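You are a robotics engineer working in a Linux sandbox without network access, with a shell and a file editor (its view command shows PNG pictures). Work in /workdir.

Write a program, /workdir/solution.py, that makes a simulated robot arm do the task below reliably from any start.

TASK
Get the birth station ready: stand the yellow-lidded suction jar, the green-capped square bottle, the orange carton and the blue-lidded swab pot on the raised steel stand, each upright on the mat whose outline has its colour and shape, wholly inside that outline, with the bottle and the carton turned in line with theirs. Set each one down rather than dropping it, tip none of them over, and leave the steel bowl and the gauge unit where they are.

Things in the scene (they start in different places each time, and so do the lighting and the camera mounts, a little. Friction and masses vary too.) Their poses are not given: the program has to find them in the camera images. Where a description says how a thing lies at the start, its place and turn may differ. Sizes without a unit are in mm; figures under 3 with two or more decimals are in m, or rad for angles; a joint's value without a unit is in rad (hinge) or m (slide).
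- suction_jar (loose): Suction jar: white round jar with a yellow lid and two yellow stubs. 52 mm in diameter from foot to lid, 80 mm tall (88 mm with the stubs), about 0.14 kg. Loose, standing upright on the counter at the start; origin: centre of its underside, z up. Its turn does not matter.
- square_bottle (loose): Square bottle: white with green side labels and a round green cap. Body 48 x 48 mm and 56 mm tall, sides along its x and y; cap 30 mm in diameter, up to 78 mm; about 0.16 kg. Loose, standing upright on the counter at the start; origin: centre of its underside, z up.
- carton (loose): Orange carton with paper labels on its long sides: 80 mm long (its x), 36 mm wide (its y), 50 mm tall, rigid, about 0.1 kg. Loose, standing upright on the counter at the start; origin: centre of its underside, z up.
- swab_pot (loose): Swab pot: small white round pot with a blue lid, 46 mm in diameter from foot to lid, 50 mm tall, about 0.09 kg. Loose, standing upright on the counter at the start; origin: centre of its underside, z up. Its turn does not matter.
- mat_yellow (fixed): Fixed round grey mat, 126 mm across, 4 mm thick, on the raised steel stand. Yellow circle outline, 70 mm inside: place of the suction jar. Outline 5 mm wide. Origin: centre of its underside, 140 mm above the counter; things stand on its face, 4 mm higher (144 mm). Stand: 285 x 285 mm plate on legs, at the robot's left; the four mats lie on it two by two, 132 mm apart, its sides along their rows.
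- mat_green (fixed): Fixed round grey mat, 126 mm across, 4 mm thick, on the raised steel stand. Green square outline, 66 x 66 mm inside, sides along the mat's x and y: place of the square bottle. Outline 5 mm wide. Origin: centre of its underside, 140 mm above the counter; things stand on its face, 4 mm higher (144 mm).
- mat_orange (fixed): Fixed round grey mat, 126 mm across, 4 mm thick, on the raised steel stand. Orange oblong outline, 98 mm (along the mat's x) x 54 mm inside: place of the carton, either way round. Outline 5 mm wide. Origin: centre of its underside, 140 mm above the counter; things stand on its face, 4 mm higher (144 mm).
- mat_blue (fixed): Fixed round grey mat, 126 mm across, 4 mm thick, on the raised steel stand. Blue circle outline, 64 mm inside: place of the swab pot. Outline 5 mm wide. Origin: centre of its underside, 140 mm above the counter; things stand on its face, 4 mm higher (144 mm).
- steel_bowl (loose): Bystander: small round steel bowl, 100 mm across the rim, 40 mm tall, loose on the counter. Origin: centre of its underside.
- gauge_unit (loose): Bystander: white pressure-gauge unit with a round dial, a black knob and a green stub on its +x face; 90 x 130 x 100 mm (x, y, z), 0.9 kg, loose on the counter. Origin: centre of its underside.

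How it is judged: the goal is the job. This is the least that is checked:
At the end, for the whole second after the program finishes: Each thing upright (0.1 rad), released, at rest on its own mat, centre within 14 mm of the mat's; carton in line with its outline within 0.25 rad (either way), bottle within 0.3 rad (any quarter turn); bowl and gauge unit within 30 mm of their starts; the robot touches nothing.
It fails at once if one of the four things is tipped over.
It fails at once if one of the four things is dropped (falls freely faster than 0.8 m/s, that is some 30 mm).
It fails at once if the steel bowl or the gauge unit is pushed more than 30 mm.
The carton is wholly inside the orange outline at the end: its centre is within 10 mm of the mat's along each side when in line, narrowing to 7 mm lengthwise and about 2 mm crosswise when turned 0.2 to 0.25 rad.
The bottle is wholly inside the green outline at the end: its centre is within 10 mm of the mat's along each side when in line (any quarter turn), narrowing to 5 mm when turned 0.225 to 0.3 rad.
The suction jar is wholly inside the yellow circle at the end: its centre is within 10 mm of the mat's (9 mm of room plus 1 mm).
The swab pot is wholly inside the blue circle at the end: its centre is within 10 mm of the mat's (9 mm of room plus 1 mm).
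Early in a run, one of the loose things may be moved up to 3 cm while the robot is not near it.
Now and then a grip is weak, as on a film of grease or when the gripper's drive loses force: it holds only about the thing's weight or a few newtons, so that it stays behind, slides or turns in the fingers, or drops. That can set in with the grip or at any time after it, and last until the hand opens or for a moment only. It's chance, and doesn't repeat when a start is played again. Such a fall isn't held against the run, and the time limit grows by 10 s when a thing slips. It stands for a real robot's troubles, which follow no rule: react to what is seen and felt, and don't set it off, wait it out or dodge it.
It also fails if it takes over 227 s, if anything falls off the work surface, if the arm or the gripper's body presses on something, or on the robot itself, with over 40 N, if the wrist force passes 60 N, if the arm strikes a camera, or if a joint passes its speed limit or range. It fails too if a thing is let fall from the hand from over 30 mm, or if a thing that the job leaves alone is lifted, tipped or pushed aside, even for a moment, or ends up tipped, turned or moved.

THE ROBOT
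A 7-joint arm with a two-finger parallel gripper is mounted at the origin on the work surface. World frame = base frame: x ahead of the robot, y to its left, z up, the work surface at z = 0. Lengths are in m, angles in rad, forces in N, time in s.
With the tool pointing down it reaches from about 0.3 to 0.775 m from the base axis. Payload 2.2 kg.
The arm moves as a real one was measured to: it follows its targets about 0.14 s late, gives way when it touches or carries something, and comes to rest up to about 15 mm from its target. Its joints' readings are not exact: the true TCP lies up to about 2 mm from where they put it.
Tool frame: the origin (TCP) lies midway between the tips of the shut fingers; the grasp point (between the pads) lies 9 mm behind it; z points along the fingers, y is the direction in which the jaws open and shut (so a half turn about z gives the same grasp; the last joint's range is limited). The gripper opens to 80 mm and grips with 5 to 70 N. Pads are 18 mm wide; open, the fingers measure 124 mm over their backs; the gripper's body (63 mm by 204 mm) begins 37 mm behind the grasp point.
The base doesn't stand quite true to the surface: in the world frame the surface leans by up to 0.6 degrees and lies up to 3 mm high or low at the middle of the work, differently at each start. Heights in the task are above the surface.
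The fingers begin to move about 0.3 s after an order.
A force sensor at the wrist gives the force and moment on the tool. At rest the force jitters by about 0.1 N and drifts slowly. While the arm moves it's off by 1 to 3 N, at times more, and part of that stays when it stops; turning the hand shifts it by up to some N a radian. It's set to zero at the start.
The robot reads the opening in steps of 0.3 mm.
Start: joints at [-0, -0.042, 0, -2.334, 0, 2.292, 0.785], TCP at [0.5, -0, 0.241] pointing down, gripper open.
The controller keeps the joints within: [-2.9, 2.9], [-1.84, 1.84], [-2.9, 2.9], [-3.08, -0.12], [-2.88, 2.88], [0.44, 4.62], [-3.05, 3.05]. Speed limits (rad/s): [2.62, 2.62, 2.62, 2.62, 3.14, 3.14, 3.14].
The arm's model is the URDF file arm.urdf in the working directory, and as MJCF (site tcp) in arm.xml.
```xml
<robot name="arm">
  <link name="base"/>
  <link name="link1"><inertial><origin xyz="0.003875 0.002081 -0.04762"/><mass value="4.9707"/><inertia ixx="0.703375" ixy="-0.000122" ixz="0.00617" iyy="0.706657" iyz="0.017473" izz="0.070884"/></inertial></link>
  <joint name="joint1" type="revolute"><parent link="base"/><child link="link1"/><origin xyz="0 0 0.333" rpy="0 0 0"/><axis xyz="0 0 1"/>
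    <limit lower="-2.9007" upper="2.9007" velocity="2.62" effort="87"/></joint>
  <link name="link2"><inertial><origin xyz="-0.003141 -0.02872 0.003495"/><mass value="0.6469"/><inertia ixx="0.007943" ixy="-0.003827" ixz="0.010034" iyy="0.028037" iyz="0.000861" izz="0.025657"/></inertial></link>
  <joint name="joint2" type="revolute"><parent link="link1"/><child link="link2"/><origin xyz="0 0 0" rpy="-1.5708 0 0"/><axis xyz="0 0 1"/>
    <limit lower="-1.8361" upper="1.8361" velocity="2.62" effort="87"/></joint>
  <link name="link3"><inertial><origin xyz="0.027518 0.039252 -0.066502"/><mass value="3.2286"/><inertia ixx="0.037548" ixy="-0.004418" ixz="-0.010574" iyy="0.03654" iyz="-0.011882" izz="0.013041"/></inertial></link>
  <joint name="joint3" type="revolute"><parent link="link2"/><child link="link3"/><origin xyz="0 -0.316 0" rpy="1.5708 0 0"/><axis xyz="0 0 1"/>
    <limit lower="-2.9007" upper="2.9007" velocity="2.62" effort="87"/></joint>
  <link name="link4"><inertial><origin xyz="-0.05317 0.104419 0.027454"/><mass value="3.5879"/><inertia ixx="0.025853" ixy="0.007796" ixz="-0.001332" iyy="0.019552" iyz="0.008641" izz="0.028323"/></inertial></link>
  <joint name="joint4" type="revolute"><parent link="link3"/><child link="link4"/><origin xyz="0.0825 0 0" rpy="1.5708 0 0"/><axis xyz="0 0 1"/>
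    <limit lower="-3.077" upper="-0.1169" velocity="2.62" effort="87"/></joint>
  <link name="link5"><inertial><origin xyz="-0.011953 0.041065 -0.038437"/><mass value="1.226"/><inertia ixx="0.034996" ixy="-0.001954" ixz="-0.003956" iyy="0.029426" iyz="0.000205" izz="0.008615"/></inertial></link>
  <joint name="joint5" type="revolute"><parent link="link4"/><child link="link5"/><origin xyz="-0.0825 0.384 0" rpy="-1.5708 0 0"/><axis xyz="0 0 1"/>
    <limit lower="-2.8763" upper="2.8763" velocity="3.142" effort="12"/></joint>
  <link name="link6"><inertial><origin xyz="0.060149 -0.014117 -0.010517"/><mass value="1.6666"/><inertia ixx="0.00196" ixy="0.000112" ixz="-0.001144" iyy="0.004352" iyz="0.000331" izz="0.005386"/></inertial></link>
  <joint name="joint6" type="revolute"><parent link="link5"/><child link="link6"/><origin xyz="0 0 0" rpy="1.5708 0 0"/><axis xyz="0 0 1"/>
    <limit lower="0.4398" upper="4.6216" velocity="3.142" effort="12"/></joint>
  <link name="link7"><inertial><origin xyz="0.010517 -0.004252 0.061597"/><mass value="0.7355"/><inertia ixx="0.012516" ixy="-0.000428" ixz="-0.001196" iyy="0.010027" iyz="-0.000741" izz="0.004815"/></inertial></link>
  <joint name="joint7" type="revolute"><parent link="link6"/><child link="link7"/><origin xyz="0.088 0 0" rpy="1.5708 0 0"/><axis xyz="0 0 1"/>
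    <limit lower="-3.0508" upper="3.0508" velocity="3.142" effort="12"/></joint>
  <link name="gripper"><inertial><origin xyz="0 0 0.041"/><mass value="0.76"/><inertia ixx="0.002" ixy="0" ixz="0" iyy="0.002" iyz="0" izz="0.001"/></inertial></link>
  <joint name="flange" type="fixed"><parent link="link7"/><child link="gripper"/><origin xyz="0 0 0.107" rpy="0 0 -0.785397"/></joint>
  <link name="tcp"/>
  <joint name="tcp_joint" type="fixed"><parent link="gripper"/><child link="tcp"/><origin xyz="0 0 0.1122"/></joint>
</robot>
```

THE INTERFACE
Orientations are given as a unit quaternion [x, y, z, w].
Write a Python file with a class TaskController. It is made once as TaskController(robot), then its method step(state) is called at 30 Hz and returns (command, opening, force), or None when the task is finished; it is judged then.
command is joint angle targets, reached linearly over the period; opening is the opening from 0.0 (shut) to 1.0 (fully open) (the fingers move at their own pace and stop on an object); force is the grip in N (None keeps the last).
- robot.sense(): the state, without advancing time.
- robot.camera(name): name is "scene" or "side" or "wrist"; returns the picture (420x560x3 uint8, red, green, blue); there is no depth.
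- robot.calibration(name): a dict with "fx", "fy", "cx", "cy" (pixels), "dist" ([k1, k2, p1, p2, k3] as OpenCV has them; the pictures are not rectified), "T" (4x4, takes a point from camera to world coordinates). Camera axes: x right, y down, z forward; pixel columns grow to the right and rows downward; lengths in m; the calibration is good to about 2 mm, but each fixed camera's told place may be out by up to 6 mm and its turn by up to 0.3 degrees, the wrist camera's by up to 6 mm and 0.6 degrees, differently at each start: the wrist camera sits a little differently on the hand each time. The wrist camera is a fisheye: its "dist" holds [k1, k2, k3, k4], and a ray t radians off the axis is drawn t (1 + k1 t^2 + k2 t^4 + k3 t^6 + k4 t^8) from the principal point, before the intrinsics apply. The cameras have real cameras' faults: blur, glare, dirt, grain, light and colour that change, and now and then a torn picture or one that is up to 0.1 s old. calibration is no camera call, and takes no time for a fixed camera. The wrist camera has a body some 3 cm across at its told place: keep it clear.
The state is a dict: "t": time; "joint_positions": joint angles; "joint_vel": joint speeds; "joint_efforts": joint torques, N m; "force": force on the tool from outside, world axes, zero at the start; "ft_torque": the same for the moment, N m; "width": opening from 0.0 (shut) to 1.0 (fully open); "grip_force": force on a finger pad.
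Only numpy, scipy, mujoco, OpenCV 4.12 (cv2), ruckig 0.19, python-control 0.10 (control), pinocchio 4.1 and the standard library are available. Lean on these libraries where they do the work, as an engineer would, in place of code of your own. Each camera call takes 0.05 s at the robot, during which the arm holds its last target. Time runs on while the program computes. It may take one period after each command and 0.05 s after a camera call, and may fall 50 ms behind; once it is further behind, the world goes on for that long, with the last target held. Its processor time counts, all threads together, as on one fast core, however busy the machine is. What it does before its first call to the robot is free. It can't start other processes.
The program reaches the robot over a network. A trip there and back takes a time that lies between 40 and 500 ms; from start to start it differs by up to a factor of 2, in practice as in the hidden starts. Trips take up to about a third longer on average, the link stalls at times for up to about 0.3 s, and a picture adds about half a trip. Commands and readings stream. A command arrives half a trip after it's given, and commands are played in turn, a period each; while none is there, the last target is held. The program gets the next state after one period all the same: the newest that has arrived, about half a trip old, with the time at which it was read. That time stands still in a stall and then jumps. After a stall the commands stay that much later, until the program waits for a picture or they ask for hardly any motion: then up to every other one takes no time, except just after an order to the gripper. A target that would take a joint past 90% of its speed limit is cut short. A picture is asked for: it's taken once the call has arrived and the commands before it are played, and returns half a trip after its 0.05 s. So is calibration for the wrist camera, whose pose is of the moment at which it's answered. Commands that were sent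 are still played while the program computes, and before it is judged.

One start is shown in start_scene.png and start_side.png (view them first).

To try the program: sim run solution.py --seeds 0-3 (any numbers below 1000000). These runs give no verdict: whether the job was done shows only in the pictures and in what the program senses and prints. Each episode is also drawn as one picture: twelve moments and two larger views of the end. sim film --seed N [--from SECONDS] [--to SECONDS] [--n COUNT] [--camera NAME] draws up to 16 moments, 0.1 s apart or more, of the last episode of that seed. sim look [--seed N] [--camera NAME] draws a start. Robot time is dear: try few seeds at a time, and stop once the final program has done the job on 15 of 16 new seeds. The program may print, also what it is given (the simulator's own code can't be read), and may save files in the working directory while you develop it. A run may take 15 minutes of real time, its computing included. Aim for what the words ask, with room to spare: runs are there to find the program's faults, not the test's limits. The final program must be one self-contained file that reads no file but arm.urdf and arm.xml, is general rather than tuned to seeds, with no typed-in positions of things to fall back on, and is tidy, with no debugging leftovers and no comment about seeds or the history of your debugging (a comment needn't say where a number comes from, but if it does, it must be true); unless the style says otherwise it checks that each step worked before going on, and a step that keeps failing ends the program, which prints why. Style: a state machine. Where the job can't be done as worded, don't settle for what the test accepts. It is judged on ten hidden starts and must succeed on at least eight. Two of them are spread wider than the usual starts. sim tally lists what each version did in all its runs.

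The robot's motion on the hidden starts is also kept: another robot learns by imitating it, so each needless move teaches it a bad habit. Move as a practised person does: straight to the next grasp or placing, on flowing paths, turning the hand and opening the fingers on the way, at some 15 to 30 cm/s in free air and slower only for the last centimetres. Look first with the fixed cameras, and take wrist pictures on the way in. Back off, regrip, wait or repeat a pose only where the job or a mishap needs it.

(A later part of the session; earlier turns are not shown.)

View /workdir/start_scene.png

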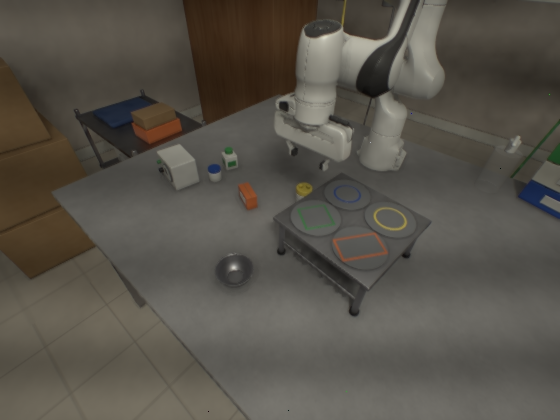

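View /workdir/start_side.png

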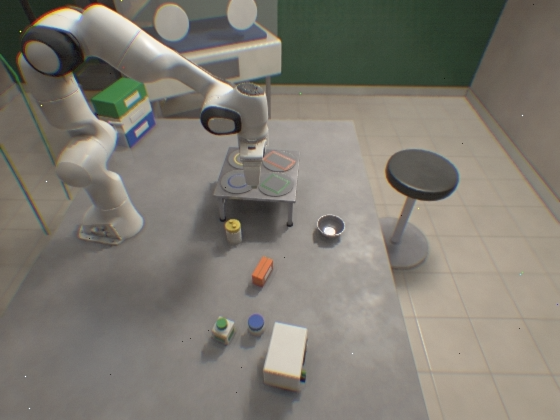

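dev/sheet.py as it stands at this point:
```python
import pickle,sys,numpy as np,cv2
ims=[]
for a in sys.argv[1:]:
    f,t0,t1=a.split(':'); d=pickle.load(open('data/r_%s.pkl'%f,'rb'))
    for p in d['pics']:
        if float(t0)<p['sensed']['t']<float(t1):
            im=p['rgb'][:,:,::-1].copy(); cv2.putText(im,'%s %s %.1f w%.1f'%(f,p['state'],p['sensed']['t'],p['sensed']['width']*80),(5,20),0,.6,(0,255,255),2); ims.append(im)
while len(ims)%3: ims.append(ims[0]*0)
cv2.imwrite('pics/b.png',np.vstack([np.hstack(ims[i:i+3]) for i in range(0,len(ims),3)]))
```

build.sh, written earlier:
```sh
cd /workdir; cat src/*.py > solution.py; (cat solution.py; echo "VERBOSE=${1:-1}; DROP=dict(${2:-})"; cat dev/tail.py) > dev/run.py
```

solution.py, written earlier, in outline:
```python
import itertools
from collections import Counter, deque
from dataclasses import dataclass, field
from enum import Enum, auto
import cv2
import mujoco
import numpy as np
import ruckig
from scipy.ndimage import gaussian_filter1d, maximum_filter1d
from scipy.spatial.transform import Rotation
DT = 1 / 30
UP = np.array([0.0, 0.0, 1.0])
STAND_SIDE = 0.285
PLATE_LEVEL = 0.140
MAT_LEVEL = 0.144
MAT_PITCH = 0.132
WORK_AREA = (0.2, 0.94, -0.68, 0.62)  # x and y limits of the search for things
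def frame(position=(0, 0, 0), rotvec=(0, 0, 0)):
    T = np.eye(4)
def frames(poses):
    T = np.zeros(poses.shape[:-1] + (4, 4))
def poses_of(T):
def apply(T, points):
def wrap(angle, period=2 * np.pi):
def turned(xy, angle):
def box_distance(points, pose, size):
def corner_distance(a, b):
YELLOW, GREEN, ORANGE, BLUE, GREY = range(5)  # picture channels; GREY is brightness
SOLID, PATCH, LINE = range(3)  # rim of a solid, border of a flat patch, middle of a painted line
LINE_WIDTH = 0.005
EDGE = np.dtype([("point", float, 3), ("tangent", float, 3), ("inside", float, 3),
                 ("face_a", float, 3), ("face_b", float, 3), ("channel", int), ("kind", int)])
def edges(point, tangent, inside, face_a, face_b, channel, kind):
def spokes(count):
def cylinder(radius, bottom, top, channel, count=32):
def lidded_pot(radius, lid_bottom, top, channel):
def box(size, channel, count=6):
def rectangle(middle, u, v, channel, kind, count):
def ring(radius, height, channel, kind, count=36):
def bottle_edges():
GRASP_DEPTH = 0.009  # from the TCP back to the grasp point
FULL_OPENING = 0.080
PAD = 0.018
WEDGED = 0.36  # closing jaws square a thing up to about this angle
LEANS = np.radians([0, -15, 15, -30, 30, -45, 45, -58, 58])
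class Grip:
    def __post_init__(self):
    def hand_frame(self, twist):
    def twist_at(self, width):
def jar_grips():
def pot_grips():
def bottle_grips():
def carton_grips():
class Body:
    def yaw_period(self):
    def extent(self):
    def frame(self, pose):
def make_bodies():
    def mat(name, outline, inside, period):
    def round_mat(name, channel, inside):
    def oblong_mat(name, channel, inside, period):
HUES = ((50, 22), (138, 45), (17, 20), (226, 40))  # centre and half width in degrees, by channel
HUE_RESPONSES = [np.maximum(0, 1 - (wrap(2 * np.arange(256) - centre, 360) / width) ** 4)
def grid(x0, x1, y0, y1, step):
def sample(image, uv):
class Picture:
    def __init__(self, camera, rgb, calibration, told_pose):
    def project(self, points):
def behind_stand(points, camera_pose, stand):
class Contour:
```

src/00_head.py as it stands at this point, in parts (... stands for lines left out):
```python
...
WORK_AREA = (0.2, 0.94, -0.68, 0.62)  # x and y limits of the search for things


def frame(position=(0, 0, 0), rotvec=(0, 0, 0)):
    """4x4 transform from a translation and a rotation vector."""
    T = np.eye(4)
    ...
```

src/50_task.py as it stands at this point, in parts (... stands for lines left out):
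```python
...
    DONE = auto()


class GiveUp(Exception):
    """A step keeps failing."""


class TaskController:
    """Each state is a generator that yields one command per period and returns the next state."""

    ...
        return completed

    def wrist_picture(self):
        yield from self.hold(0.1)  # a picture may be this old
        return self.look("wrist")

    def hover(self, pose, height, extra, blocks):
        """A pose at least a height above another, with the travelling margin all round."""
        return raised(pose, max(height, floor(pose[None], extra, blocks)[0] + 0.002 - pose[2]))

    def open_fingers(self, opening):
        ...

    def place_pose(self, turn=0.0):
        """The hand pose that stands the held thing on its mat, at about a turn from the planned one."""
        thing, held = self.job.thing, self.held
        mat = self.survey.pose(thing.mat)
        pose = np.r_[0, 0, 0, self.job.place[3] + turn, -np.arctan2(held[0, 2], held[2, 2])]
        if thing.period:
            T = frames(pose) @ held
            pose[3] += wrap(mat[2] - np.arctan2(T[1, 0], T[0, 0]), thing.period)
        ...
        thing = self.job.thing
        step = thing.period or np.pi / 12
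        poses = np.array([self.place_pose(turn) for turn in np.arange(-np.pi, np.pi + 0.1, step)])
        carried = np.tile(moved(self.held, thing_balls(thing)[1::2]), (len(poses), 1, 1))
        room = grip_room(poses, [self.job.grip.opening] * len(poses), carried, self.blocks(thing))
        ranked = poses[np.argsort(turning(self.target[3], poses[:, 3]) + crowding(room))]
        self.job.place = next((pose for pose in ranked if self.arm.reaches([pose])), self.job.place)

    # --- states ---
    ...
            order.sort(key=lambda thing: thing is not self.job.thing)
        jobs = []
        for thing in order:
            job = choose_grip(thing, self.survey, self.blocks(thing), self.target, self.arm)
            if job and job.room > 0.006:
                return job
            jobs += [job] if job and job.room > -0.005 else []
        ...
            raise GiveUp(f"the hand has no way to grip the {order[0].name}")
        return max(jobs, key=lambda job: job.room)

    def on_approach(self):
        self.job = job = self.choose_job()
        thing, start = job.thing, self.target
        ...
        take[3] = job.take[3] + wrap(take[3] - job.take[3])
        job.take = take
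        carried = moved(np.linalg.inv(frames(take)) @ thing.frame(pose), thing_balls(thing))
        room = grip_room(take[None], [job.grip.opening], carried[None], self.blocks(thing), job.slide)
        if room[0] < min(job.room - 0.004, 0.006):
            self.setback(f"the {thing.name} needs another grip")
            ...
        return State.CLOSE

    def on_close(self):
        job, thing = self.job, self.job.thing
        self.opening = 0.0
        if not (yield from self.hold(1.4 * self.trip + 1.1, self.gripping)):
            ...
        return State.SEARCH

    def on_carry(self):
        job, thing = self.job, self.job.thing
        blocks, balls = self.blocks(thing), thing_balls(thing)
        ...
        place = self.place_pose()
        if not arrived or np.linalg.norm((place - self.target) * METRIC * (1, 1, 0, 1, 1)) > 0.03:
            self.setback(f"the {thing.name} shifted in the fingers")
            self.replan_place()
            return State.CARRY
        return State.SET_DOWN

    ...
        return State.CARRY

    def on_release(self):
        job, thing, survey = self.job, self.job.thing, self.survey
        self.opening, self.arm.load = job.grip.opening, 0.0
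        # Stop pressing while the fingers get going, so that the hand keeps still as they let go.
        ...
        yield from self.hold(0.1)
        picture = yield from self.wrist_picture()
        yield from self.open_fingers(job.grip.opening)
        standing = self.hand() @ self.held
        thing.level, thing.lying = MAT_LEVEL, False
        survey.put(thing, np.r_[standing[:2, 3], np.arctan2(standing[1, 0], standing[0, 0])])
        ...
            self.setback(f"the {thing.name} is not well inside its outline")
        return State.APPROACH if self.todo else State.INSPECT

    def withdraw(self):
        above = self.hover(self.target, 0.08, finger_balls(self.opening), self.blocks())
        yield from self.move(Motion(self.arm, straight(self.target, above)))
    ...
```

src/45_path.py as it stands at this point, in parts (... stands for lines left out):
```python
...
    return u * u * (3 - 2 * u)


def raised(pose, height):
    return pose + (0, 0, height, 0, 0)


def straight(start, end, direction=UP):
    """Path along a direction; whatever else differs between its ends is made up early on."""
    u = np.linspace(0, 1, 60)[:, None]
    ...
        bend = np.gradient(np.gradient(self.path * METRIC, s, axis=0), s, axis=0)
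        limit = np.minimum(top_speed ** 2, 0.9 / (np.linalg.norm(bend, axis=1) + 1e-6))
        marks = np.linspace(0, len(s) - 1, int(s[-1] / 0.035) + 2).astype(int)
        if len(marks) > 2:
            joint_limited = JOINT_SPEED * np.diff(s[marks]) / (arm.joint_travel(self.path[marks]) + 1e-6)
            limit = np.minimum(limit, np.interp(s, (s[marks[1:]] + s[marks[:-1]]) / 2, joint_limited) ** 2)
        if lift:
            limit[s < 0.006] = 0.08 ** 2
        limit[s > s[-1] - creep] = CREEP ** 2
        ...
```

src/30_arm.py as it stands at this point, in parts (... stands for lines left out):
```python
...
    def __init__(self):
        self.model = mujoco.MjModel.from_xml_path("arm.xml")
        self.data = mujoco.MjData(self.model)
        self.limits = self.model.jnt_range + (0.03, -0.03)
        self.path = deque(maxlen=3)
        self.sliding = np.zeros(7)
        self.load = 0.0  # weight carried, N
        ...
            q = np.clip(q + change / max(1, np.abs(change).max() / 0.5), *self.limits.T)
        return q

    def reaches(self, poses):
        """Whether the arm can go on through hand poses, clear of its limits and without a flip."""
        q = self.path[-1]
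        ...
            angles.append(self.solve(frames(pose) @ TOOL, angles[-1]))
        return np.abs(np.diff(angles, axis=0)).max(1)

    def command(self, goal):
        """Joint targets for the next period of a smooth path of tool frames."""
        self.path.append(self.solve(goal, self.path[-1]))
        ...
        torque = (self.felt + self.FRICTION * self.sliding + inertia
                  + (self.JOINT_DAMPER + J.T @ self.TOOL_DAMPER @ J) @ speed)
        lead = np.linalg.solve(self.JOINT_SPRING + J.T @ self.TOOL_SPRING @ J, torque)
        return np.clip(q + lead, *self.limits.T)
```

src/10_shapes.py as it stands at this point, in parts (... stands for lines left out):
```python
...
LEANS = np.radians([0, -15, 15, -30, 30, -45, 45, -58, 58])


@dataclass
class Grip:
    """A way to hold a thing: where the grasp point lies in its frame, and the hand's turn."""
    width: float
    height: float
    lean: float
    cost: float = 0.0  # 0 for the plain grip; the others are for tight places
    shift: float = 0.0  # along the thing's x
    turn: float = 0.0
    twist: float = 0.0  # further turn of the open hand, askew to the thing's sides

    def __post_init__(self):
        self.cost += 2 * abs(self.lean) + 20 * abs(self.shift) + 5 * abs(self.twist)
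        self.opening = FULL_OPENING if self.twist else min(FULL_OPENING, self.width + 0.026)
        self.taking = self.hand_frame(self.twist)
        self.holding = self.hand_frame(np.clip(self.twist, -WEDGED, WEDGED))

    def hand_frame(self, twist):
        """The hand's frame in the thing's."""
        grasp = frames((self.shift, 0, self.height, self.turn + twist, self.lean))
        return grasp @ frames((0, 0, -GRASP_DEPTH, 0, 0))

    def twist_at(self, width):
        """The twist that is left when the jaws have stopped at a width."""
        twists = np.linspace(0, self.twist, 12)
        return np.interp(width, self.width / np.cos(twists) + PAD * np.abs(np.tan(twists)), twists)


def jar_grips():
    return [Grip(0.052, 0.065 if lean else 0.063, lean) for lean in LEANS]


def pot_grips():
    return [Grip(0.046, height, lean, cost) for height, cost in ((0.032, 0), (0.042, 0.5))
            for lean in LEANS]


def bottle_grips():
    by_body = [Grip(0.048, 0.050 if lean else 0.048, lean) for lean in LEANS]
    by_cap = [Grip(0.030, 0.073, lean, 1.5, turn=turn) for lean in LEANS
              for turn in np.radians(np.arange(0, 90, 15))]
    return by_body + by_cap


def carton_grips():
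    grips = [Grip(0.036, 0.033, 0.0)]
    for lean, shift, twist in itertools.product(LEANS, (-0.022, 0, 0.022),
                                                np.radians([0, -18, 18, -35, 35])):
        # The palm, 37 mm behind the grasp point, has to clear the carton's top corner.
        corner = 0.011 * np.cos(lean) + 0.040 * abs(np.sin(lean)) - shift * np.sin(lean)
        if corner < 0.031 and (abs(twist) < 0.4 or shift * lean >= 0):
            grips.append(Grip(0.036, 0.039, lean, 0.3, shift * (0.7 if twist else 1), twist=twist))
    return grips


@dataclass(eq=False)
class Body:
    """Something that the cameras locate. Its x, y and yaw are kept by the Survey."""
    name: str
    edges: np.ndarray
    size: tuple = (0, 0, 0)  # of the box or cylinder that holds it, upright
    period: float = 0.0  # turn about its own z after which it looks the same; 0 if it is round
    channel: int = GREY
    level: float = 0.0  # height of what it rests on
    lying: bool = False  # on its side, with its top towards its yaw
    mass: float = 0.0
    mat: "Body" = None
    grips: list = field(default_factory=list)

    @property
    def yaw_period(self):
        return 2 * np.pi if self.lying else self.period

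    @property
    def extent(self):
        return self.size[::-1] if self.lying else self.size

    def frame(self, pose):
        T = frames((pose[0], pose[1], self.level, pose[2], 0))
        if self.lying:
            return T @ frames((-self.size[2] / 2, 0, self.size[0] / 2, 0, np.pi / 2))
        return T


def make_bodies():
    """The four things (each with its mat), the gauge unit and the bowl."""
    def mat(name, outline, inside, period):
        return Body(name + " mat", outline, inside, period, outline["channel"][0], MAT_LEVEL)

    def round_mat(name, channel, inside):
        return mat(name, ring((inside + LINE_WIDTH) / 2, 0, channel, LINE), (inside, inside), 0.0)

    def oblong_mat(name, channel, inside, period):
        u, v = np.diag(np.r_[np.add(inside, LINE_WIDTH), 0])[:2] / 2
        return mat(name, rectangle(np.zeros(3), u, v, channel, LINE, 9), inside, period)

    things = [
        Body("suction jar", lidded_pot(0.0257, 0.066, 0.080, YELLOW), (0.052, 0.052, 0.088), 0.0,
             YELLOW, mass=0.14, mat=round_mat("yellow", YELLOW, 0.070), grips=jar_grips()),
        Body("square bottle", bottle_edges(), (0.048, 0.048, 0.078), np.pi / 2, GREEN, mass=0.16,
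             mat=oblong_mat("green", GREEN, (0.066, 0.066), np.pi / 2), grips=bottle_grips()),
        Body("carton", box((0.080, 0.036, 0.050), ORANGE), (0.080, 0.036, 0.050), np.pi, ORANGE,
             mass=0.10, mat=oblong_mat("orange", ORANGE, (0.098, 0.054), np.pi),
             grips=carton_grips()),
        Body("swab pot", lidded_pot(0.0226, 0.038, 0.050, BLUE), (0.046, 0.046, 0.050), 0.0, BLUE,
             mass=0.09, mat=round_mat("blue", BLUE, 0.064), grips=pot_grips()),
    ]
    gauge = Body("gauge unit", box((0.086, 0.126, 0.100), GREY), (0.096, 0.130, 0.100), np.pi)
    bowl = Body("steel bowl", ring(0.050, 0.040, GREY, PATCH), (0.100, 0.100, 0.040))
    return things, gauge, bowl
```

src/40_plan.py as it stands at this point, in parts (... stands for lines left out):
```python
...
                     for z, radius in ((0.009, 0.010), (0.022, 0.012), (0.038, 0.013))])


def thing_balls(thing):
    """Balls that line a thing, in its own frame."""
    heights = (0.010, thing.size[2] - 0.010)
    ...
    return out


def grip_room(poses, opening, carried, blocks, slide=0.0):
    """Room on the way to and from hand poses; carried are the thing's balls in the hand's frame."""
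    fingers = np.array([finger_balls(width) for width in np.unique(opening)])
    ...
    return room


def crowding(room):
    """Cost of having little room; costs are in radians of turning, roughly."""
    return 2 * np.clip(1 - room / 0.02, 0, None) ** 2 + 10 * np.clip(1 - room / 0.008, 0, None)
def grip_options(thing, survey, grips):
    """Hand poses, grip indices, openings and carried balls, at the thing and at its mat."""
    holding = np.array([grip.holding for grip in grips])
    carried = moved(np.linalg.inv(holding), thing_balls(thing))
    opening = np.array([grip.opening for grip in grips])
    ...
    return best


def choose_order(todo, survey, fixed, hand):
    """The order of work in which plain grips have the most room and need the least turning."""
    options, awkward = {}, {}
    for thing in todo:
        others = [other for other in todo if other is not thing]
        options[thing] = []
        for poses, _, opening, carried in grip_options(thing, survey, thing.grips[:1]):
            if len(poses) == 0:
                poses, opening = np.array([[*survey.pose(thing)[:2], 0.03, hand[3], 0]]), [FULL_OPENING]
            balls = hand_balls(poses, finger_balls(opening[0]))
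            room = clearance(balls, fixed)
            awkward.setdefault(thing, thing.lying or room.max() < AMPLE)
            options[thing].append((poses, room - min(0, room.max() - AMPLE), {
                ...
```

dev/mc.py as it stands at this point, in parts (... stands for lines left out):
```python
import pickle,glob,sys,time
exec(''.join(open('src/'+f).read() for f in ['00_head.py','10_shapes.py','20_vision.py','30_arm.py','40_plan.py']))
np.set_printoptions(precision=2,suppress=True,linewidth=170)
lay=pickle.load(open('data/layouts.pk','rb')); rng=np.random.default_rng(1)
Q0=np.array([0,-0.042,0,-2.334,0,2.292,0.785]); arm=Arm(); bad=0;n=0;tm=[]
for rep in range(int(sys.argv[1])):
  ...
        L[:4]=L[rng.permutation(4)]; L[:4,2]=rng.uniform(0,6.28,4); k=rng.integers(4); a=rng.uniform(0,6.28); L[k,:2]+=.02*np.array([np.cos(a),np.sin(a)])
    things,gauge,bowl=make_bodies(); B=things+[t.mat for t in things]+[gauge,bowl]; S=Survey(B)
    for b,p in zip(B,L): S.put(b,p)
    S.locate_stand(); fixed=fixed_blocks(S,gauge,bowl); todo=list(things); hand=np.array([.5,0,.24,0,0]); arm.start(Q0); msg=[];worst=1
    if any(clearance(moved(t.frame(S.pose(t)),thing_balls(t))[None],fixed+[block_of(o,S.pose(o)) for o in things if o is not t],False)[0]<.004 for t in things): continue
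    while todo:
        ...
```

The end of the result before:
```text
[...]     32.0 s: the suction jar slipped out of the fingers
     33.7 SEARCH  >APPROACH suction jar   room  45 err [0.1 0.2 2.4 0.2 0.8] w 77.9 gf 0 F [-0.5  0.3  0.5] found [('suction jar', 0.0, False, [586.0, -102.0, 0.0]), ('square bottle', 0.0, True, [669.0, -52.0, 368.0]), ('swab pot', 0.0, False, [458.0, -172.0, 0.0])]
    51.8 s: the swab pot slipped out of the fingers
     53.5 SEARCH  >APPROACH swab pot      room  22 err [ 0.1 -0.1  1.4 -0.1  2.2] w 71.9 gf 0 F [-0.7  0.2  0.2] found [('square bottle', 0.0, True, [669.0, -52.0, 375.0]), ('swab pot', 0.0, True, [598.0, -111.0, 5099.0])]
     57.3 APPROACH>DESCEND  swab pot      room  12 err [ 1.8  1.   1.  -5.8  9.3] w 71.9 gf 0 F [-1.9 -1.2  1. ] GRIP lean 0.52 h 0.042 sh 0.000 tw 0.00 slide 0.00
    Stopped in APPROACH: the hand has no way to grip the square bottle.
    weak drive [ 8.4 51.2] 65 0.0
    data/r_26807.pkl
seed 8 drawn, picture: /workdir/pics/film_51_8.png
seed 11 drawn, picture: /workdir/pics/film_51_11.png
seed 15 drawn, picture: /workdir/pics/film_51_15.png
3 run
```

```bash
cd /workdir; ls -t data | head -4; python dev/sheet.py 26807:10:12 26807:53:67; cp pics/b.png pics/c.png; sim film --seed 11 --from 26 --to 89 --n 16 --camera side
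```

View /workdir/pics/c.png

View /workdir/pics/film_51_11.png

```text
r_26807.pkl
r_26806.pkl
r_19760.pkl
r_19757.pkl
picture: /workdir/pics/part_0_11.png
```

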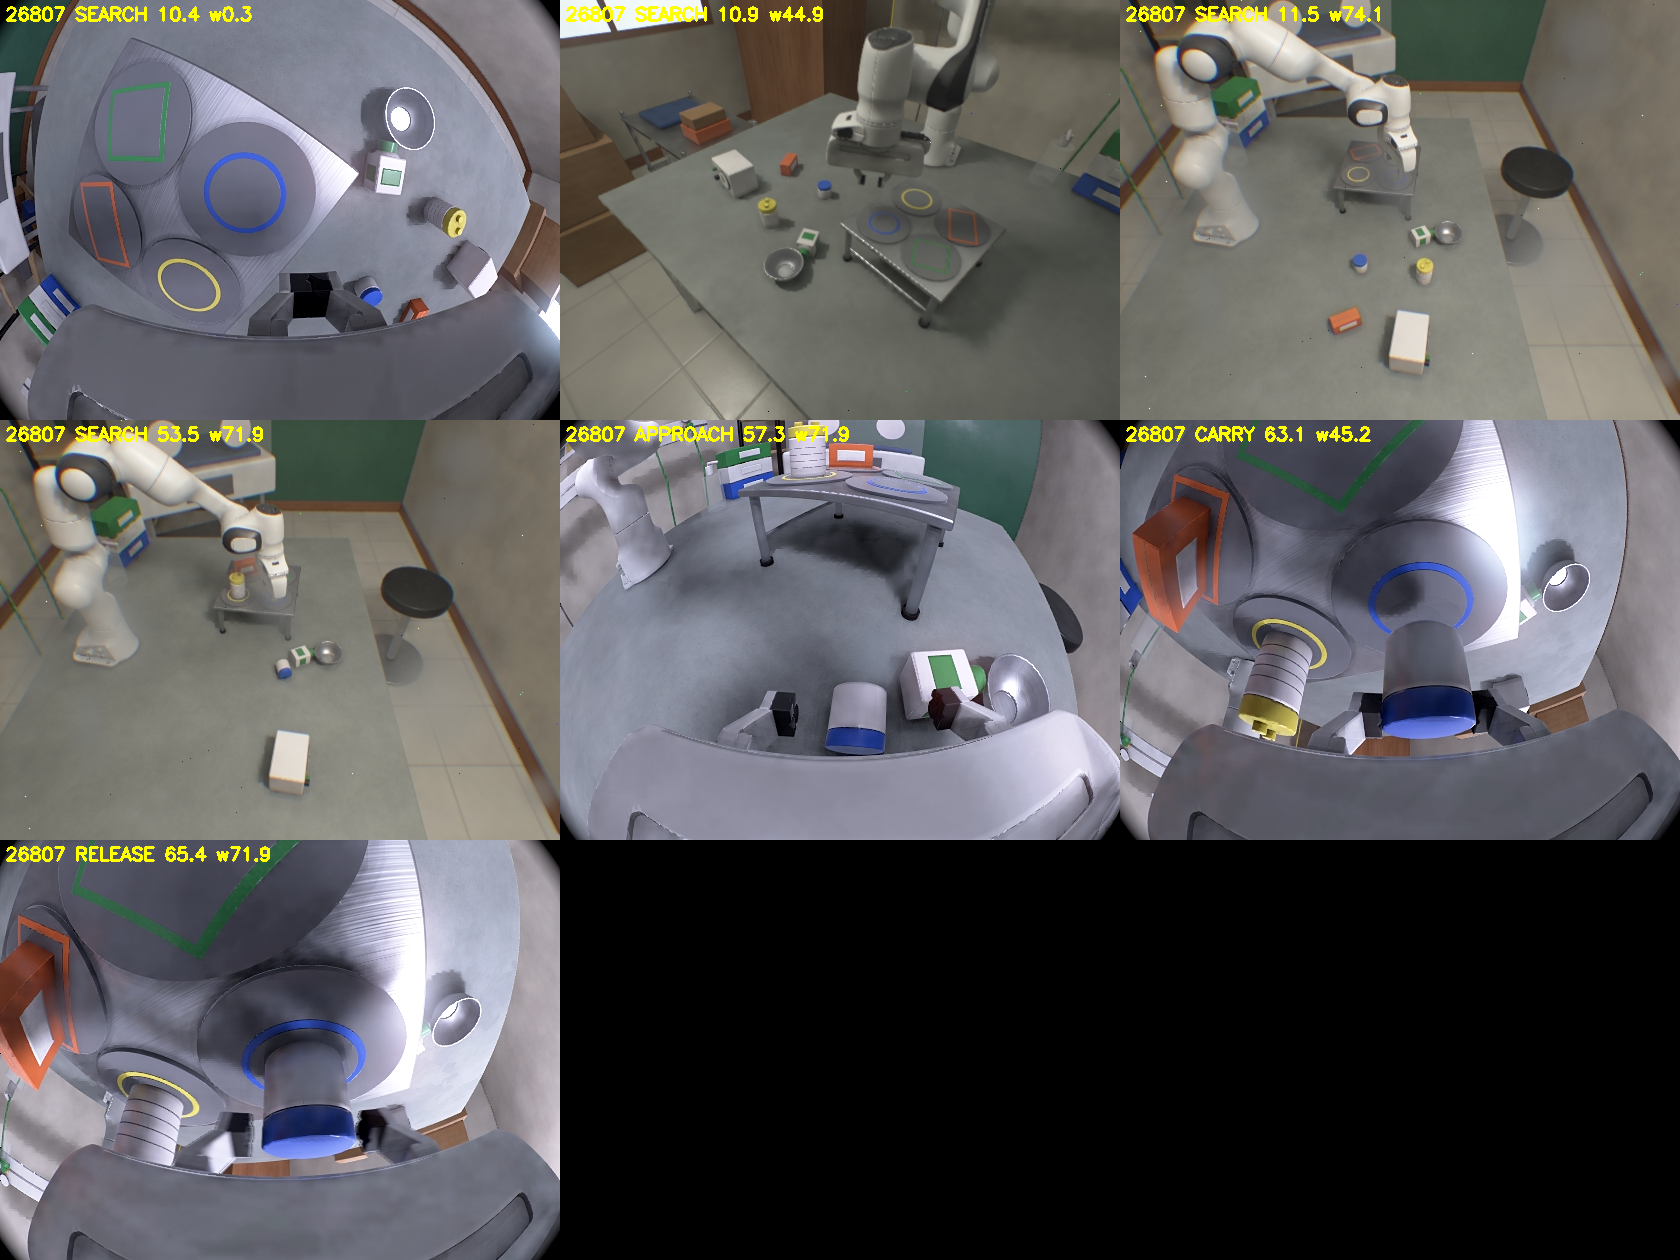

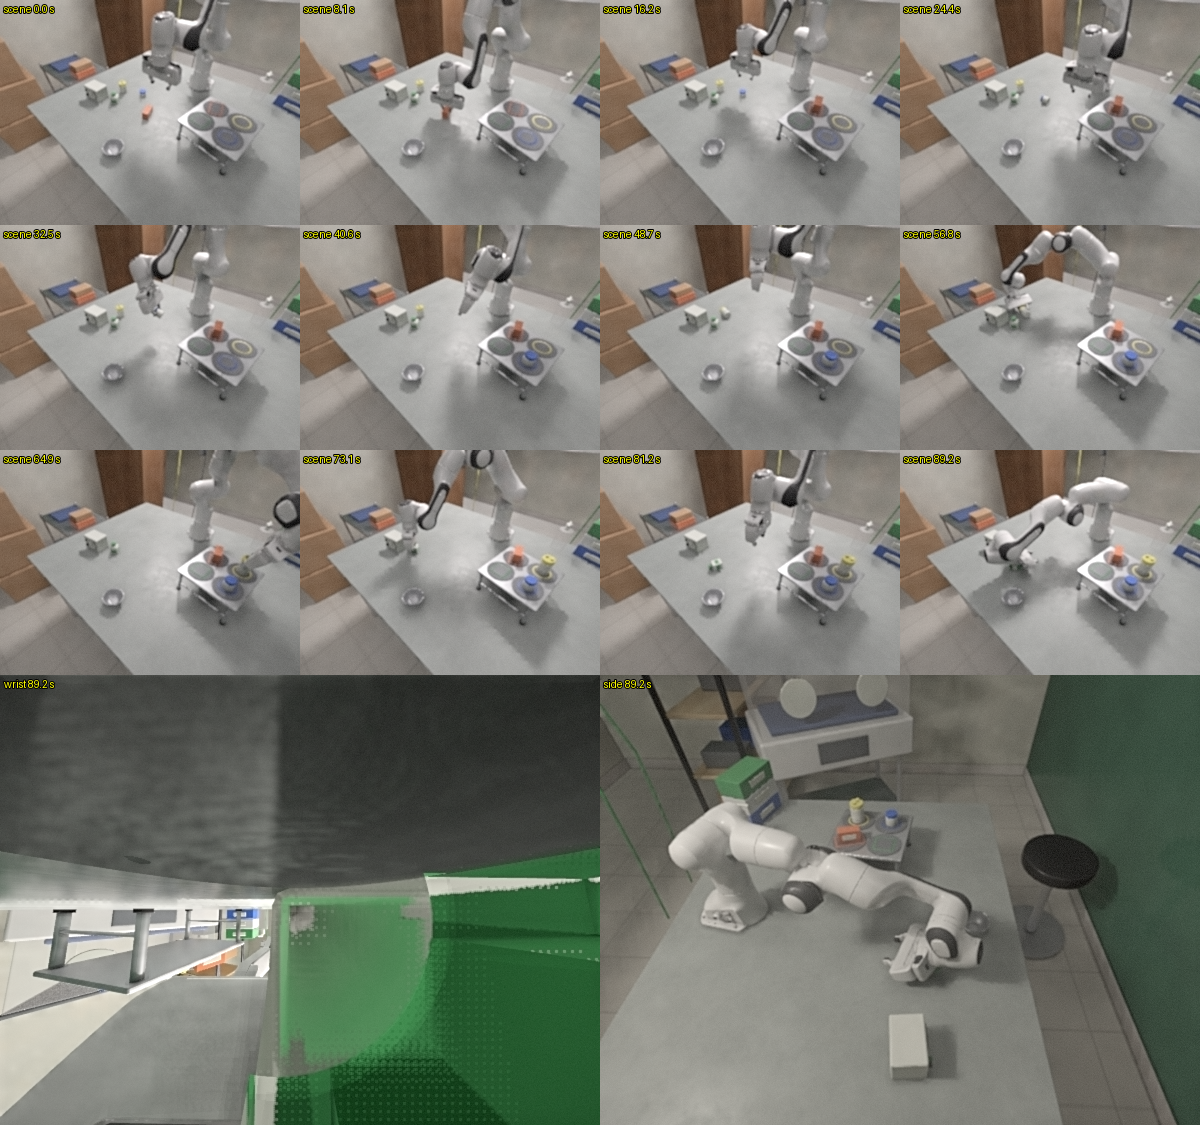

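```bash
cd /workdir; export OMP_NUM_THREADS=1; python - <<'E'
exec(open('dev/sub.py').read())
sub('src/00_head.py',('''def frame(position''','''class GiveUp(Exception):
    """The job can't go on."""


def frame(position'''),('''def wrap(''','''def raised(pose, height):
    return pose + (0, 0, height, 0, 0)


def wrap('''))
sub('src/45_path.py',('''def raised(pose, height):
    return pose + (0, 0, height, 0, 0)


''',''),('''        if len(marks) > 2:
            joint_limited = JOINT_SPEED * np.diff(s[marks]) / (arm.joint_travel(self.path[marks]) + 1e-6)
            limit = np.minimum(limit, np.interp(s, (s[marks[1:]] + s[marks[:-1]]) / 2, joint_limited) ** 2)
''','''        angles = arm.follow(self.path[marks])
        if angles is None:
            raise GiveUp("the path leaves the arm's reach")
        allowed = JOINT_SPEED * np.diff(s[marks]) / (np.abs(np.diff(angles, axis=0)).max(1) + 1e-4)
        between = (s[marks[1:]] + s[marks[:-1]]) / 2
        limit = np.minimum(limit, np.interp(s, between, np.maximum(allowed, CREEP)) ** 2)
'''))
s=open('src/30_arm.py').read()
a=s.index('    def reaches'); b=s.index('    def command')
s=s[:a]+'''    def follow(self, poses):
        """Joint angles along close hand poses from here; None if the arm can't keep to them."""
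        q, angles = self.path[-1], []
        for goal in frames(poses) @ TOOL:
            before, q = q, self.solve(goal, q, 3)
            if np.abs(self.tool(q) - goal).max() > 0.005 or np.abs(q - before).max() > 0.9:
                return None
            angles.append(q)
        return np.array(angles)

    def reaches(self, start, *poses):
        """Whether the arm can go from its present hand pose through others, with some to spare."""
        legs = [np.linspace(a, b, int(np.linalg.norm((b - a) / (0.1, 0.1, 0.1, 0.3, 0.2))) + 2)[1:]
                for a, b in itertools.pairwise((start, *poses))]
        angles = self.follow(np.concatenate(legs))
        if angles is None:
            return False
        stops = angles[len(legs[0]) - 1:]
        return bool(np.all((stops > self.limits[:, 0] + 0.1) & (stops < self.limits[:, 1] - 0.1)))

'''+s[b:]
s=s.replace('''        self.limits = self.model.jnt_range + (0.03, -0.03)
''','''        self.limits = self.model.jnt_range + (0.05, -0.05)
        self.limits[2] = (-1.2, 1.2)  # elbow up,
        self.limits[3, 1] = -0.55  # never straight,
        self.limits[5, 0] = 0.9  # and the hand clear of the forearm
''')
s=s.replace("        return np.clip(q + lead, *self.limits.T)","        return np.clip(q + lead, *(self.model.jnt_range + (0.02, -0.02)).T)")
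open('src/30_arm.py','w').write(s)

sub('src/10_shapes.py',('''    lying: bool = False  # on its side, with its top towards its yaw
''','''    lying: bool = False  # on its side
'''),('''        return self.size[::-1] if self.lying else self.size
''','''        length, width, height = self.size
        if not self.lying:
            return self.size
        return (height, width, length) if length == width else (length, height, width)
'''),('''        if self.lying:
            return T @ frames((-self.size[2] / 2, 0, self.size[0] / 2, 0, np.pi / 2))
        return T
''','''        if not self.lying:
            return T
        # An oblong thing lies on its long side, any other with its top towards its yaw.
        axis = (0, 1, 0) if self.size[0] == self.size[1] else (1, 0, 0)
        tipped = frame(UP * self.extent[2] / 2, np.multiply(axis, np.pi / 2))
        return T @ tipped @ frame(-UP * self.size[2] / 2)
'''),('''def jar_grips():''','''def lying_grips(thing):
    """From straight above, on a thing that lies with its top to the side."""
    return [Grip(thing.size[1], 0.4 * thing.size[2], side * np.pi / 2) for side in (-1, 1)]


def jar_grips():'''))

s=open('src/40_plan.py').read()
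a=s.index('def grip_room'); b=s.index('def crowding')
s=s[:a]+'''def grip_room(poses, opening, carried, blocks, level, slide=0.0):
    """Room on the way to and from hand poses that hold a thing resting at a level.

    For each pose there is an opening, and the thing's balls in the hand's frame.
    """
    openings, which = np.unique(opening, return_inverse=True)
    extra = np.concatenate([np.array([finger_balls(width) for width in openings])[which], carried], 1)

    def balls_at(rows, distance):
        balls = hand_balls(slid_out(poses[rows], distance), extra[rows])
        thing_heights = balls[:, -carried.shape[1]:, 2]
        np.maximum(thing_heights, level + 0.035, out=thing_heights)  # it may touch what it rests on
        return balls

    balls = balls_at(slice(None), slide)
    room = np.minimum(clearance(balls, blocks), np.min(balls[..., 2] - balls[..., 3], 1) + 0.004)
    for part in (0, 0.15, 0.35, 0.65) if slide else ():
        live = room > -0.01
        room[live] = np.minimum(room[live], clearance(balls_at(live, slide * part), blocks, False))
    return room


'''+s[b:]
a=s.index('@dataclass\nclass Job'); b=s.index('def choose_order')
s=s[:a]+'''@dataclass
class Job:
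    thing: Body
    grip: Grip
    take: np.ndarray  # hand poses at the grip and at the setting down
    place: np.ndarray
    slide: float
    room: float
    cost: float
    to_mat: bool


def grip_options(thing, grips, at, in_thing):
    """Hand poses on a thing at a frame, each with its grip's index, opening and carried balls."""
    poses, i = hand_poses(thing, at, np.array(in_thing))
    opening = np.array([grip.opening for grip in grips])
    return poses, i, opening[i], moved(np.linalg.inv(in_thing), thing_balls(thing))[i]


def choose_grip(thing, survey, blocks, hand, arm, spot=None):
    """The cheapest reachable way to take a thing to its mat, or to a spot on the counter."""
    source = thing.frame(survey.pose(thing))
    if spot is None:
        known, level, site = thing.grips, MAT_LEVEL, thing.mat.frame(survey.pose(thing.mat))
    else:
        known = lying_grips(thing) if thing.lying else thing.grips
        level, site = 0.0, frame(-UP * thing.level) @ thing.frame(spot)
    best = None
    for cheapest, dearest, slide in GRIP_KINDS:
        grips = [grip for grip in known
                 if cheapest <= grip.cost <= dearest and (abs(grip.lean) > 0.5 or not slide)]
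        if not grips or (slide and thing.lying):
            continue
        take, i, *shape = grip_options(thing, grips, source, [grip.taking for grip in grips])
        if len(take) == 0:
            continue
        take_room = grip_room(take, *shape, blocks, thing.level, slide)
        good = take_room >= min(take_room.max() - 0.015, AMPLE)
        take, i, take_room = take[good], i[good], take_room[good]
        place, j, *shape = grip_options(thing, grips, site, [grip.holding for grip in grips])
        good = np.isin(j, i)
        if not good.any():
            continue
        place, j = place[good], j[good]
        place_room = grip_room(place, *(part[good] for part in shape), blocks, level)

        cost = turning(hand[3], take[:, 3]) + crowding(take_room) + 10 * slide
        cost += np.array([grip.cost for grip in grips])[i]
        cost = cost[:, None] + turning(take[:, 3:4], place[:, 3]) + crowding(place_room)
        cost[i[:, None] != j] = np.inf
        for _ in range(25):
            a, b = np.unravel_index(np.argmin(cost), cost.shape)
            if cost[a, b] >= (best.cost if best else np.inf):
                break
            way = [hand, raised(slid_out(take[a], slide), 0.22 - thing.level), take[a]]
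            if not arm.reaches(*way):
                cost[np.abs(take[:, 3:] - take[a, 3:]).sum(1) < 0.2] = np.inf
            elif not arm.reaches(*way[:2], raised(place[b], 0.12), place[b]):
                cost[:, np.abs(place[:, 3:] - place[b, 3:]).sum(1) < 0.2] = np.inf
            else:
                best = Job(thing, grips[i[a]], take[a], place[b], slide,
                           min(take_room[a], place_room[b]), cost[a, b], spot is None)
        if best and best.room >= AMPLE:
            break
    return best


def open_spot(thing, survey, blocks):
    """A pose in the open, from which a thing that can't go straight to its mat can be taken."""
    places = grid(0.42, 0.57, -0.36, 0.05, 0.02).reshape(-1, 2)
    room = np.min([block.distance(places) - 0.6 * block.top for block in blocks], 0)
    way = np.linalg.norm(places - survey.pose(thing)[:2], axis=1)
    x, y = places[np.argmax(np.minimum(room, 0.11) - 0.05 * way)]
    return np.array([x, y, np.arctan2(y, x) - 1.3 if thing.lying else survey.pose(thing)[2]])


'''+s[b:]
s=s.replace('''        for poses, _, opening, carried in grip_options(thing, survey, thing.grips[:1]):
            if len(poses) == 0:
                poses, opening = np.array([[*survey.pose(thing)[:2], 0.03, hand[3], 0]]), [FULL_OPENING]
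            balls = hand_balls(poses, finger_balls(opening[0]))
''','''        grip = thing.grips[0]
        for body in (thing, thing.mat):
            x, y, yaw = survey.pose(body)
            poses, _ = hand_poses(thing, frames((x, y, body.level, yaw, 0)), grip.holding[None])
            balls = hand_balls(poses, finger_balls(grip.opening))
''')
open('src/40_plan.py','w').write(s)

s=open('src/50_task.py').read()
a=s.index('class GiveUp'); b=s.index('class TaskController'); s=s[:a]+s[b:]
a=s.index('        jobs = []\n'); b=s.index('    def on_approach')
s=s[:a]+'''        jobs = []
        for thing, to_mat in itertools.product(order, (True, False)):
            blocks = self.blocks(thing)
            spot = None if to_mat else open_spot(thing, self.survey, blocks)
            if not to_mat and np.linalg.norm(wrap(spot - self.survey.pose(thing)) * (1, 1, 0.1)) < 0.04:
                continue
            job = choose_grip(thing, self.survey, blocks, self.target, self.arm, spot)
            if job is None or job.room < -0.005:
                continue
            if not to_mat and any(other.thing is thing and other.room > job.room - 0.005 for other in jobs):
                continue
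            if job.room > 0.005:
                return job
            jobs.append(job)
        if not jobs:
            raise GiveUp(f"the hand has no way to take the {order[0].name} to its mat")
        return max(jobs, key=lambda job: job.room)

'''+s[b:]
a=s.index('        standing = self.hand() @ self.held'); b=s.index('    def withdraw')
s=s[:a]+'''        seen = self.measure_held(picture)
        left = self.hand() @ self.held
        if job.to_mat:
            thing.level, thing.lying = MAT_LEVEL, False
        else:
            thing.level = 0.0
        middle = apply(left, UP[None] * thing.size[2] / 2)[0]
        ahead = left[:2, 2] if thing.lying else left[:2, 0]
        self.survey.put(thing, np.r_[middle[:2], np.arctan2(ahead[1], ahead[0])])
        if not seen or (not thing.lying and left[2, 2] < np.cos(0.15)):
            self.setback(f"the {thing.name} can't be seen to stand where it was put")
            self.missing = [thing]
            yield from self.withdraw()
            return State.SEARCH
        self.review()
        if thing in self.todo:
            self.setback(f"the {thing.name} " + ("is not well inside its outline" if job.to_mat
                                                 else "had to be moved into the open"))
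        return State.APPROACH if self.todo else State.INSPECT

'''+s[b:]
open('src/50_task.py','w').write(s)
sub('src/50_task.py',("job, thing, survey = self.job, self.job.thing, self.survey","job, thing = self.job, self.job.thing"),
("self.blocks(thing), job.slide)","self.blocks(thing),\n                         thing.level, job.slide)"),
("thing_balls(thing)[1::2]","thing_balls(thing)"),("carried, self.blocks(thing))","carried, self.blocks(thing),\n                         MAT_LEVEL)"),
("self.arm.reaches([pose])","self.arm.reaches(self.target, pose)"),
('''        thing, held = self.job.thing, self.held
''','''        thing, held = self.job.thing, self.held
        if not self.job.to_mat:
            return self.job.place
'''),
("            self.replan_place()\n","            if job.to_mat:\n                self.replan_place()\n"),
('''        yield from self.hold(0.1)  # a picture may be this old
        return self.look("wrist")
''','''        yield from self.hold(0.1)  # a picture may be this old
        picture = self.look("wrist")
        if np.linalg.norm(self.hand()[:3, 3] - self.target[:3]) > 0.025:
            raise GiveUp("something holds the arm back")
        return picture
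'''),
("for thing, to_mat in itertools.product(order, (True, False)):","for to_mat, thing in itertools.product((True, False), order):"))
sub('dev/mc.py',("arm.start(Q0); msg","arm.start(Q0); hand=poses_of(arm.tool(Q0)@TOOL); msg"))
E
sh dev/build.sh 0 "**{'suction jar':.09,'square bottle':.09,'swab pot':.09}"; python dev/mc.py 4 | tail -24
cat > dev/mc2.py <<'E'
import pickle,sys,time
sys.path.insert(0,'.')
from solution import *
np.set_printoptions(precision=2,suppress=True,linewidth=170)
lay=pickle.load(open('data/layouts.pk','rb')); rng=np.random.default_rng(1); Q0=np.array([0,-0.042,0,-2.334,0,2.292,0.785]); res=Counter()
def go(c,path):
    m=Motion(c.arm,path); c.arm.start(c.arm.follow(m.path[np.linspace(0,len(m.path)-1,40).astype(int)])[-1]); c.target=path[-1]
for n in range(int(sys.argv[1])):
    L=np.array(lay[n%36]); c=TaskController(None); S=c.survey; B=c.things+c.mats+[c.gauge,c.bowl]
    for b,p in zip(B,L): S.put(b,p)
    S.locate_stand(); th=c.things[rng.choice([0,1,3])]
    for o in c.things:
        if o is not th and rng.random()<.5: o.level=MAT_LEVEL; S.put(o,S.pose(o.mat))
    u=rng.random(); p=L[c.things.index(th)][:2]*(1-u)+u*S.pose(th.mat)[:2]+rng.normal(0,.02,2); th.lying=True; S.put(th,np.r_[p,rng.uniform(0,6.28)])
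    if box_distance(p,S.stand,(.285,.285))<-.02: th.level=MAT_LEVEL
    if clearance(moved(th.frame(S.pose(th)),thing_balls(th))[None]+(0,0,.005,0),c.blocks(th),False)[0]<.002: continue
    c.review(); c.arm.start(Q0); c.target=poses_of(c.arm.tool(Q0)@TOOL); log=''; t0=time.process_time()
    try:
        while c.todo and len(log)<9:
            j=c.job=c.choose_job(); t=j.thing; f=finger_balls(j.grip.opening)
            up=c.hover(c.way_in(),.03 if j.slide else t.level+t.extent[2]+.04-j.take[2],f,c.blocks()); go(c,arch(c.target,up,f,c.blocks())); go(c,straight(c.target,j.take))
            c.held=np.linalg.inv(j.grip.holding); b=thing_balls(t); e=np.r_[f,moved(c.held,np.r_[b,b-(0,0,.014,0)])]
            up=c.hover(c.place_pose(),.03,e,c.blocks(t)); go(c,arch(raised(c.way_in(),0.001),up,e,c.blocks(t),.03) if not j.slide else np.r_[[c.target],arch(c.way_in(),up,e,c.blocks(t),.03)]); go(c,straight(up,c.place_pose()))
            log+=('R' if t.lying else '.') if j.to_mat else 'S'
            if j.to_mat: t.level=MAT_LEVEL;t.lying=False;S.put(t,S.pose(t.mat))
            else: S.put(t,open_spot(t,S,c.blocks(t))); t.level=0
            c.review()
        r='ok S' if 'S' in log else 'ok'
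        if c.todo: r='loop'
    except GiveUp as e: r=str(e)[:20]
    res[r]+=1
    if r[:2]!='ok': print(n,r,log,th.name,S.pose(th),th.level,c.job and (c.job.take,c.job.place),'%.1f'%(time.process_time()-t0))
print(res)
E
python dev/mc2.py 150
```

```text
0 2  ['square bottle room 23 lean -30 h 50 sh 0 tw 0 slide 0 yaw 1.1>1.6']
0 3  ['carton room 8 lean 0 h 33 sh 0 tw 0 slide 0 yaw 1.2>2.5']
0 5  ['square bottle room 13 lean 30 h 50 sh 0 tw 0 slide 0 yaw -1.4>-1.1']
0 7  ['swab pot room 6 lean 30 h 32 sh 0 tw 0 slide 0 yaw -1.6>-1.6']
0 9  ['carton room 12 lean 15 h 39 sh 15 tw 35 slide 0 yaw 2.0>0.8']
0 12  ['carton room 9 lean 0 h 39 sh 22 tw 0 slide 0 yaw 1.0>-0.2']
0 13  ['square bottle room 9 lean -45 h 50 sh 0 tw 0 slide 0 yaw 1.2>1.9']
0 14  ['carton room 15 lean 0 h 39 sh 22 tw 0 slide 0 yaw -0.8>0.1']
0 20  ['carton room 24 lean 0 h 39 sh -22 tw 0 slide 0 yaw 1.2>0.4']
0 21  ['square bottle room 15 lean 30 h 50 sh 0 tw 0 slide 0 yaw -1.0>-1.5']
0 22  ['carton room 25 lean 0 h 39 sh 22 tw 0 slide 0 yaw -1.4>0.5']
0 23  ['carton room 19 lean -15 h 39 sh -22 tw 0 slide 0 yaw 1.0>-0.3']
0 24  ['square bottle room 8 lean 0 h 48 sh 0 tw 0 slide 0 yaw -1.6>-1.7']
0 26  ['square bottle room 15 lean -15 h 50 sh 0 tw 0 slide 0 yaw -0.7>-0.2']
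0 27  ['carton room 19 lean -15 h 39 sh -22 tw 0 slide 0 yaw -0.1>-0.3']
0 33  ['suction jar room 22 lean 30 h 65 sh 0 tw 0 slide 60 yaw -1.6>-1.6']
0 34  ['carton room 17 lean 0 h 39 sh 22 tw 0 slide 0 yaw 1.2>0.7']
0 35  ['square bottle room 5 lean 58 h 73 sh 0 tw 0 slide 60 yaw -1.3>-1.1']
1 35 BAD ['carton room -16 lean -30 h 39 sh -22 tw 0 slide 110 yaw 0.5>2.6']
2 7 BAD ['carton room -5 lean -30 h 39 sh -15 tw -35 slide 0 yaw 1.9>-0.4']
3 33 BAD ['carton room -12 lean 30 h 39 sh 0 tw -35 slide 60 yaw -0.9>-0.1']
3 144 [0.02 0.06 0.17]
3 the hand has no way  ... square bottle [0.59 0.1  6.09] 0.0 (array([ 0.58, -0.31,  0.02,  1.23, -0.  ]), array([ 0.54,  0.2 ,  0.17,  2.54, -0.  ])) 0.5
4 the hand has no way  .. square bottle [0.51 0.11 3.32] 0.0 (array([ 0.46, -0.14,  0.02, -0.52, -0.  ]), array([ 0.52,  0.37,  0.17, -0.7 , -0.  ])) 0.4
8 the hand has no way  .. square bottle [0.45 0.12 4.02] 0.0 (array([ 0.37, -0.24,  0.02,  0.  , -0.  ]), array([ 0.56,  0.19,  0.17,  0.  , -0.  ])) 0.3
9 the hand has no way  .. suction jar [0.53 0.12 3.7 ] 0.0 (array([ 0.65, -0.1 ,  0.04,  0.9 , -0.  ]), array([ 0.57,  0.22,  0.18,  1.05, -0.  ])) 0.5
15 the hand has no way  .. square bottle [ 0.55 -0.01  2.86] 0.0 (array([ 0.66, -0.21,  0.05,  0.35, -0.  ]), array([ 0.44,  0.14,  0.2 ,  0.35, -0.  ])) 0.4
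21 the hand has no way  . swab pot [0.42 0.12 3.28] 0.144 (array([ 0.58, -0.03,  0.04, -1.  ,  0.52]), array([ 0.56,  0.23,  0.19, -1.45,  0.52])) 0.7
27 the hand has no way  ... square bottle [ 0.64 -0.03  0.47] 0.0 (array([ 0.43, -0.22,  0.02, -0.35, -0.  ]), array([ 0.51,  0.12,  0.17, -0.7 , -0.  ])) 0.5
28 the hand has no way  ... swab pot [0.46 0.12 4.24] 0.0 (array([ 0.53, -0.27,  0.04,  2.48, -0.  ]), array([ 0.63,  0.3 ,  0.18,  1.88, -0.  ])) 0.5
33 the hand has no way  .. square bottle [ 0.44 -0.08  2.42] 0.0 (array([ 0.61, -0.25,  0.02, -0.48, -0.  ]), array([ 0.61,  0.19,  0.17,  0.3 , -0.  ])) 0.6
34 the hand has no way   suction jar [0.47 0.05 0.13] 0.0 None 0.1
40 the hand has no way  . square bottle [0.5  0.07 0.35] 0.0 (array([ 0.58, -0.14,  0.05,  0.  , -0.  ]), array([ 0.5 ,  0.24,  0.2 ,  0.  , -0.  ])) 0.2
42 the hand has no way   suction jar [ 0.53 -0.01  2.3 ] 0.0 None 0.1
52 the hand has no way  . square bottle [0.5  0.12 1.8 ] 0.0 (array([ 0.52, -0.18,  0.05,  0.  , -0.  ]), array([ 0.59,  0.33,  0.2 ,  0.  , -0.  ])) 0.2
58 the hand has no way   suction jar [0.52 0.02 4.5 ] 0.0 None 0.0
65 the path leaves the  R suction jar [0.5 0.1 0. ] 0.144 (array([ 0.58, -0.35,  0.03, -1.25, -0.79]), array([ 0.5 ,  0.24,  0.18, -0.51, -0.79])) 0.3
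69 the hand has no way  . suction jar [ 0.53 -0.01  3.13] 0.0 (array([ 0.4 , -0.28,  0.04,  0.72, -0.  ]), array([ 0.48,  0.2 ,  0.18,  0.86, -0.  ])) 0.2
74 the hand has no way   square bottle [ 0.54 -0.05  0.81] 0.0 None 0.0
75 the path leaves the   suction jar [ 0.54 -0.03  3.17] 0.0 (array([ 0.53, -0.03,  0.02,  0.02, -1.05]), array([0.42, 0.35, 0.2 , 0.  , 0.52])) 0.0
76 the hand has no way  . square bottle [0.4  0.18 2.31] 0.0 (array([ 0.57, -0.3 ,  0.02, -0.97, -0.  ]), array([ 0.39,  0.39,  0.17, -0.3 , -0.  ])) 0.2
77 the path leaves the   swab pot [0.45 0.07 5.62] 0.144 (array([ 0.45,  0.07,  0.16, -0.66,  0.56]), array([ 0.49,  0.1 ,  0.17,  0.35, -1.01])) 0.3
87 the hand has no way  .. swab pot [ 0.52 -0.01  1.02] 0.0 (array([ 0.55, -0.19,  0.04,  0.65, -0.  ]), array([ 0.59,  0.25,  0.18,  0.34, -0.  ])) 0.3
95 the hand has no way  .. suction jar [ 0.59 -0.03  2.45] 0.0 (array([ 0.53, -0.22,  0.02, -0.35, -0.  ]), array([ 0.45,  0.12,  0.17, -0.35, -0.  ])) 0.4
96 the hand has no way  . square bottle [0.52 0.02 5.19] 0.0 (array([ 0.56, -0.18,  0.05,  0.  , -0.  ]), array([ 0.62,  0.11,  0.2 ,  0.  , -0.  ])) 0.2
99 the hand has no way  .. square bottle [0.61 0.05 4.18] 0.0 (array([ 0.43, -0.22,  0.02, -0.52, -0.  ]), array([ 0.51,  0.12,  0.17, -0.7 , -0.  ])) 0.5
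100 the hand has no way  . suction jar [0.61 0.08 2.52] 0.0 (array([ 0.68, -0.11,  0.02,  1.3 , -0.  ]), array([ 0.48,  0.19,  0.17,  2.78, -0.  ])) 0.2
116 the hand has no way  . square bottle [0.45 0.07 3.74] 0.0 (array([ 0.5 , -0.25,  0.05,  0.  , -0.  ]), array([ 0.42,  0.31,  0.2 ,  0.  , -0.  ])) 0.2
118 the hand has no way  .. swab pot [0.57 0.04 2.01] 0.0 (array([ 0.68, -0.19,  0.02, -0.08, -0.  ]), array([ 0.62,  0.25,  0.17,  0.5 , -0.  ])) 0.3
122 the hand has no way  .. swab pot [ 0.5  -0.04  2.87] 0.0 (array([ 0.68, -0.15,  0.03, -1.08,  0.26]), array([ 0.47,  0.05,  0.17, -0.2 ,  0.26])) 0.5
132 the hand has no way  .. suction jar [ 0.58 -0.01  3.42] 0.0 (array([ 0.56, -0.09,  0.02,  1.05, -0.  ]), array([ 0.49,  0.24,  0.17,  1.05, -0.  ])) 0.5
139 the hand has no way  .. suction jar [0.44 0.06 4.59] 0.0 (array([ 0.56, -0.12,  0.02, -1.6 , -0.  ]), array([ 0.41,  0.26,  0.17, -0.56, -0.  ])) 0.4
Counter({'ok': 81, 'the hand has no way ': 27, 'ok S': 26, 'the path leaves the ': 3})
```

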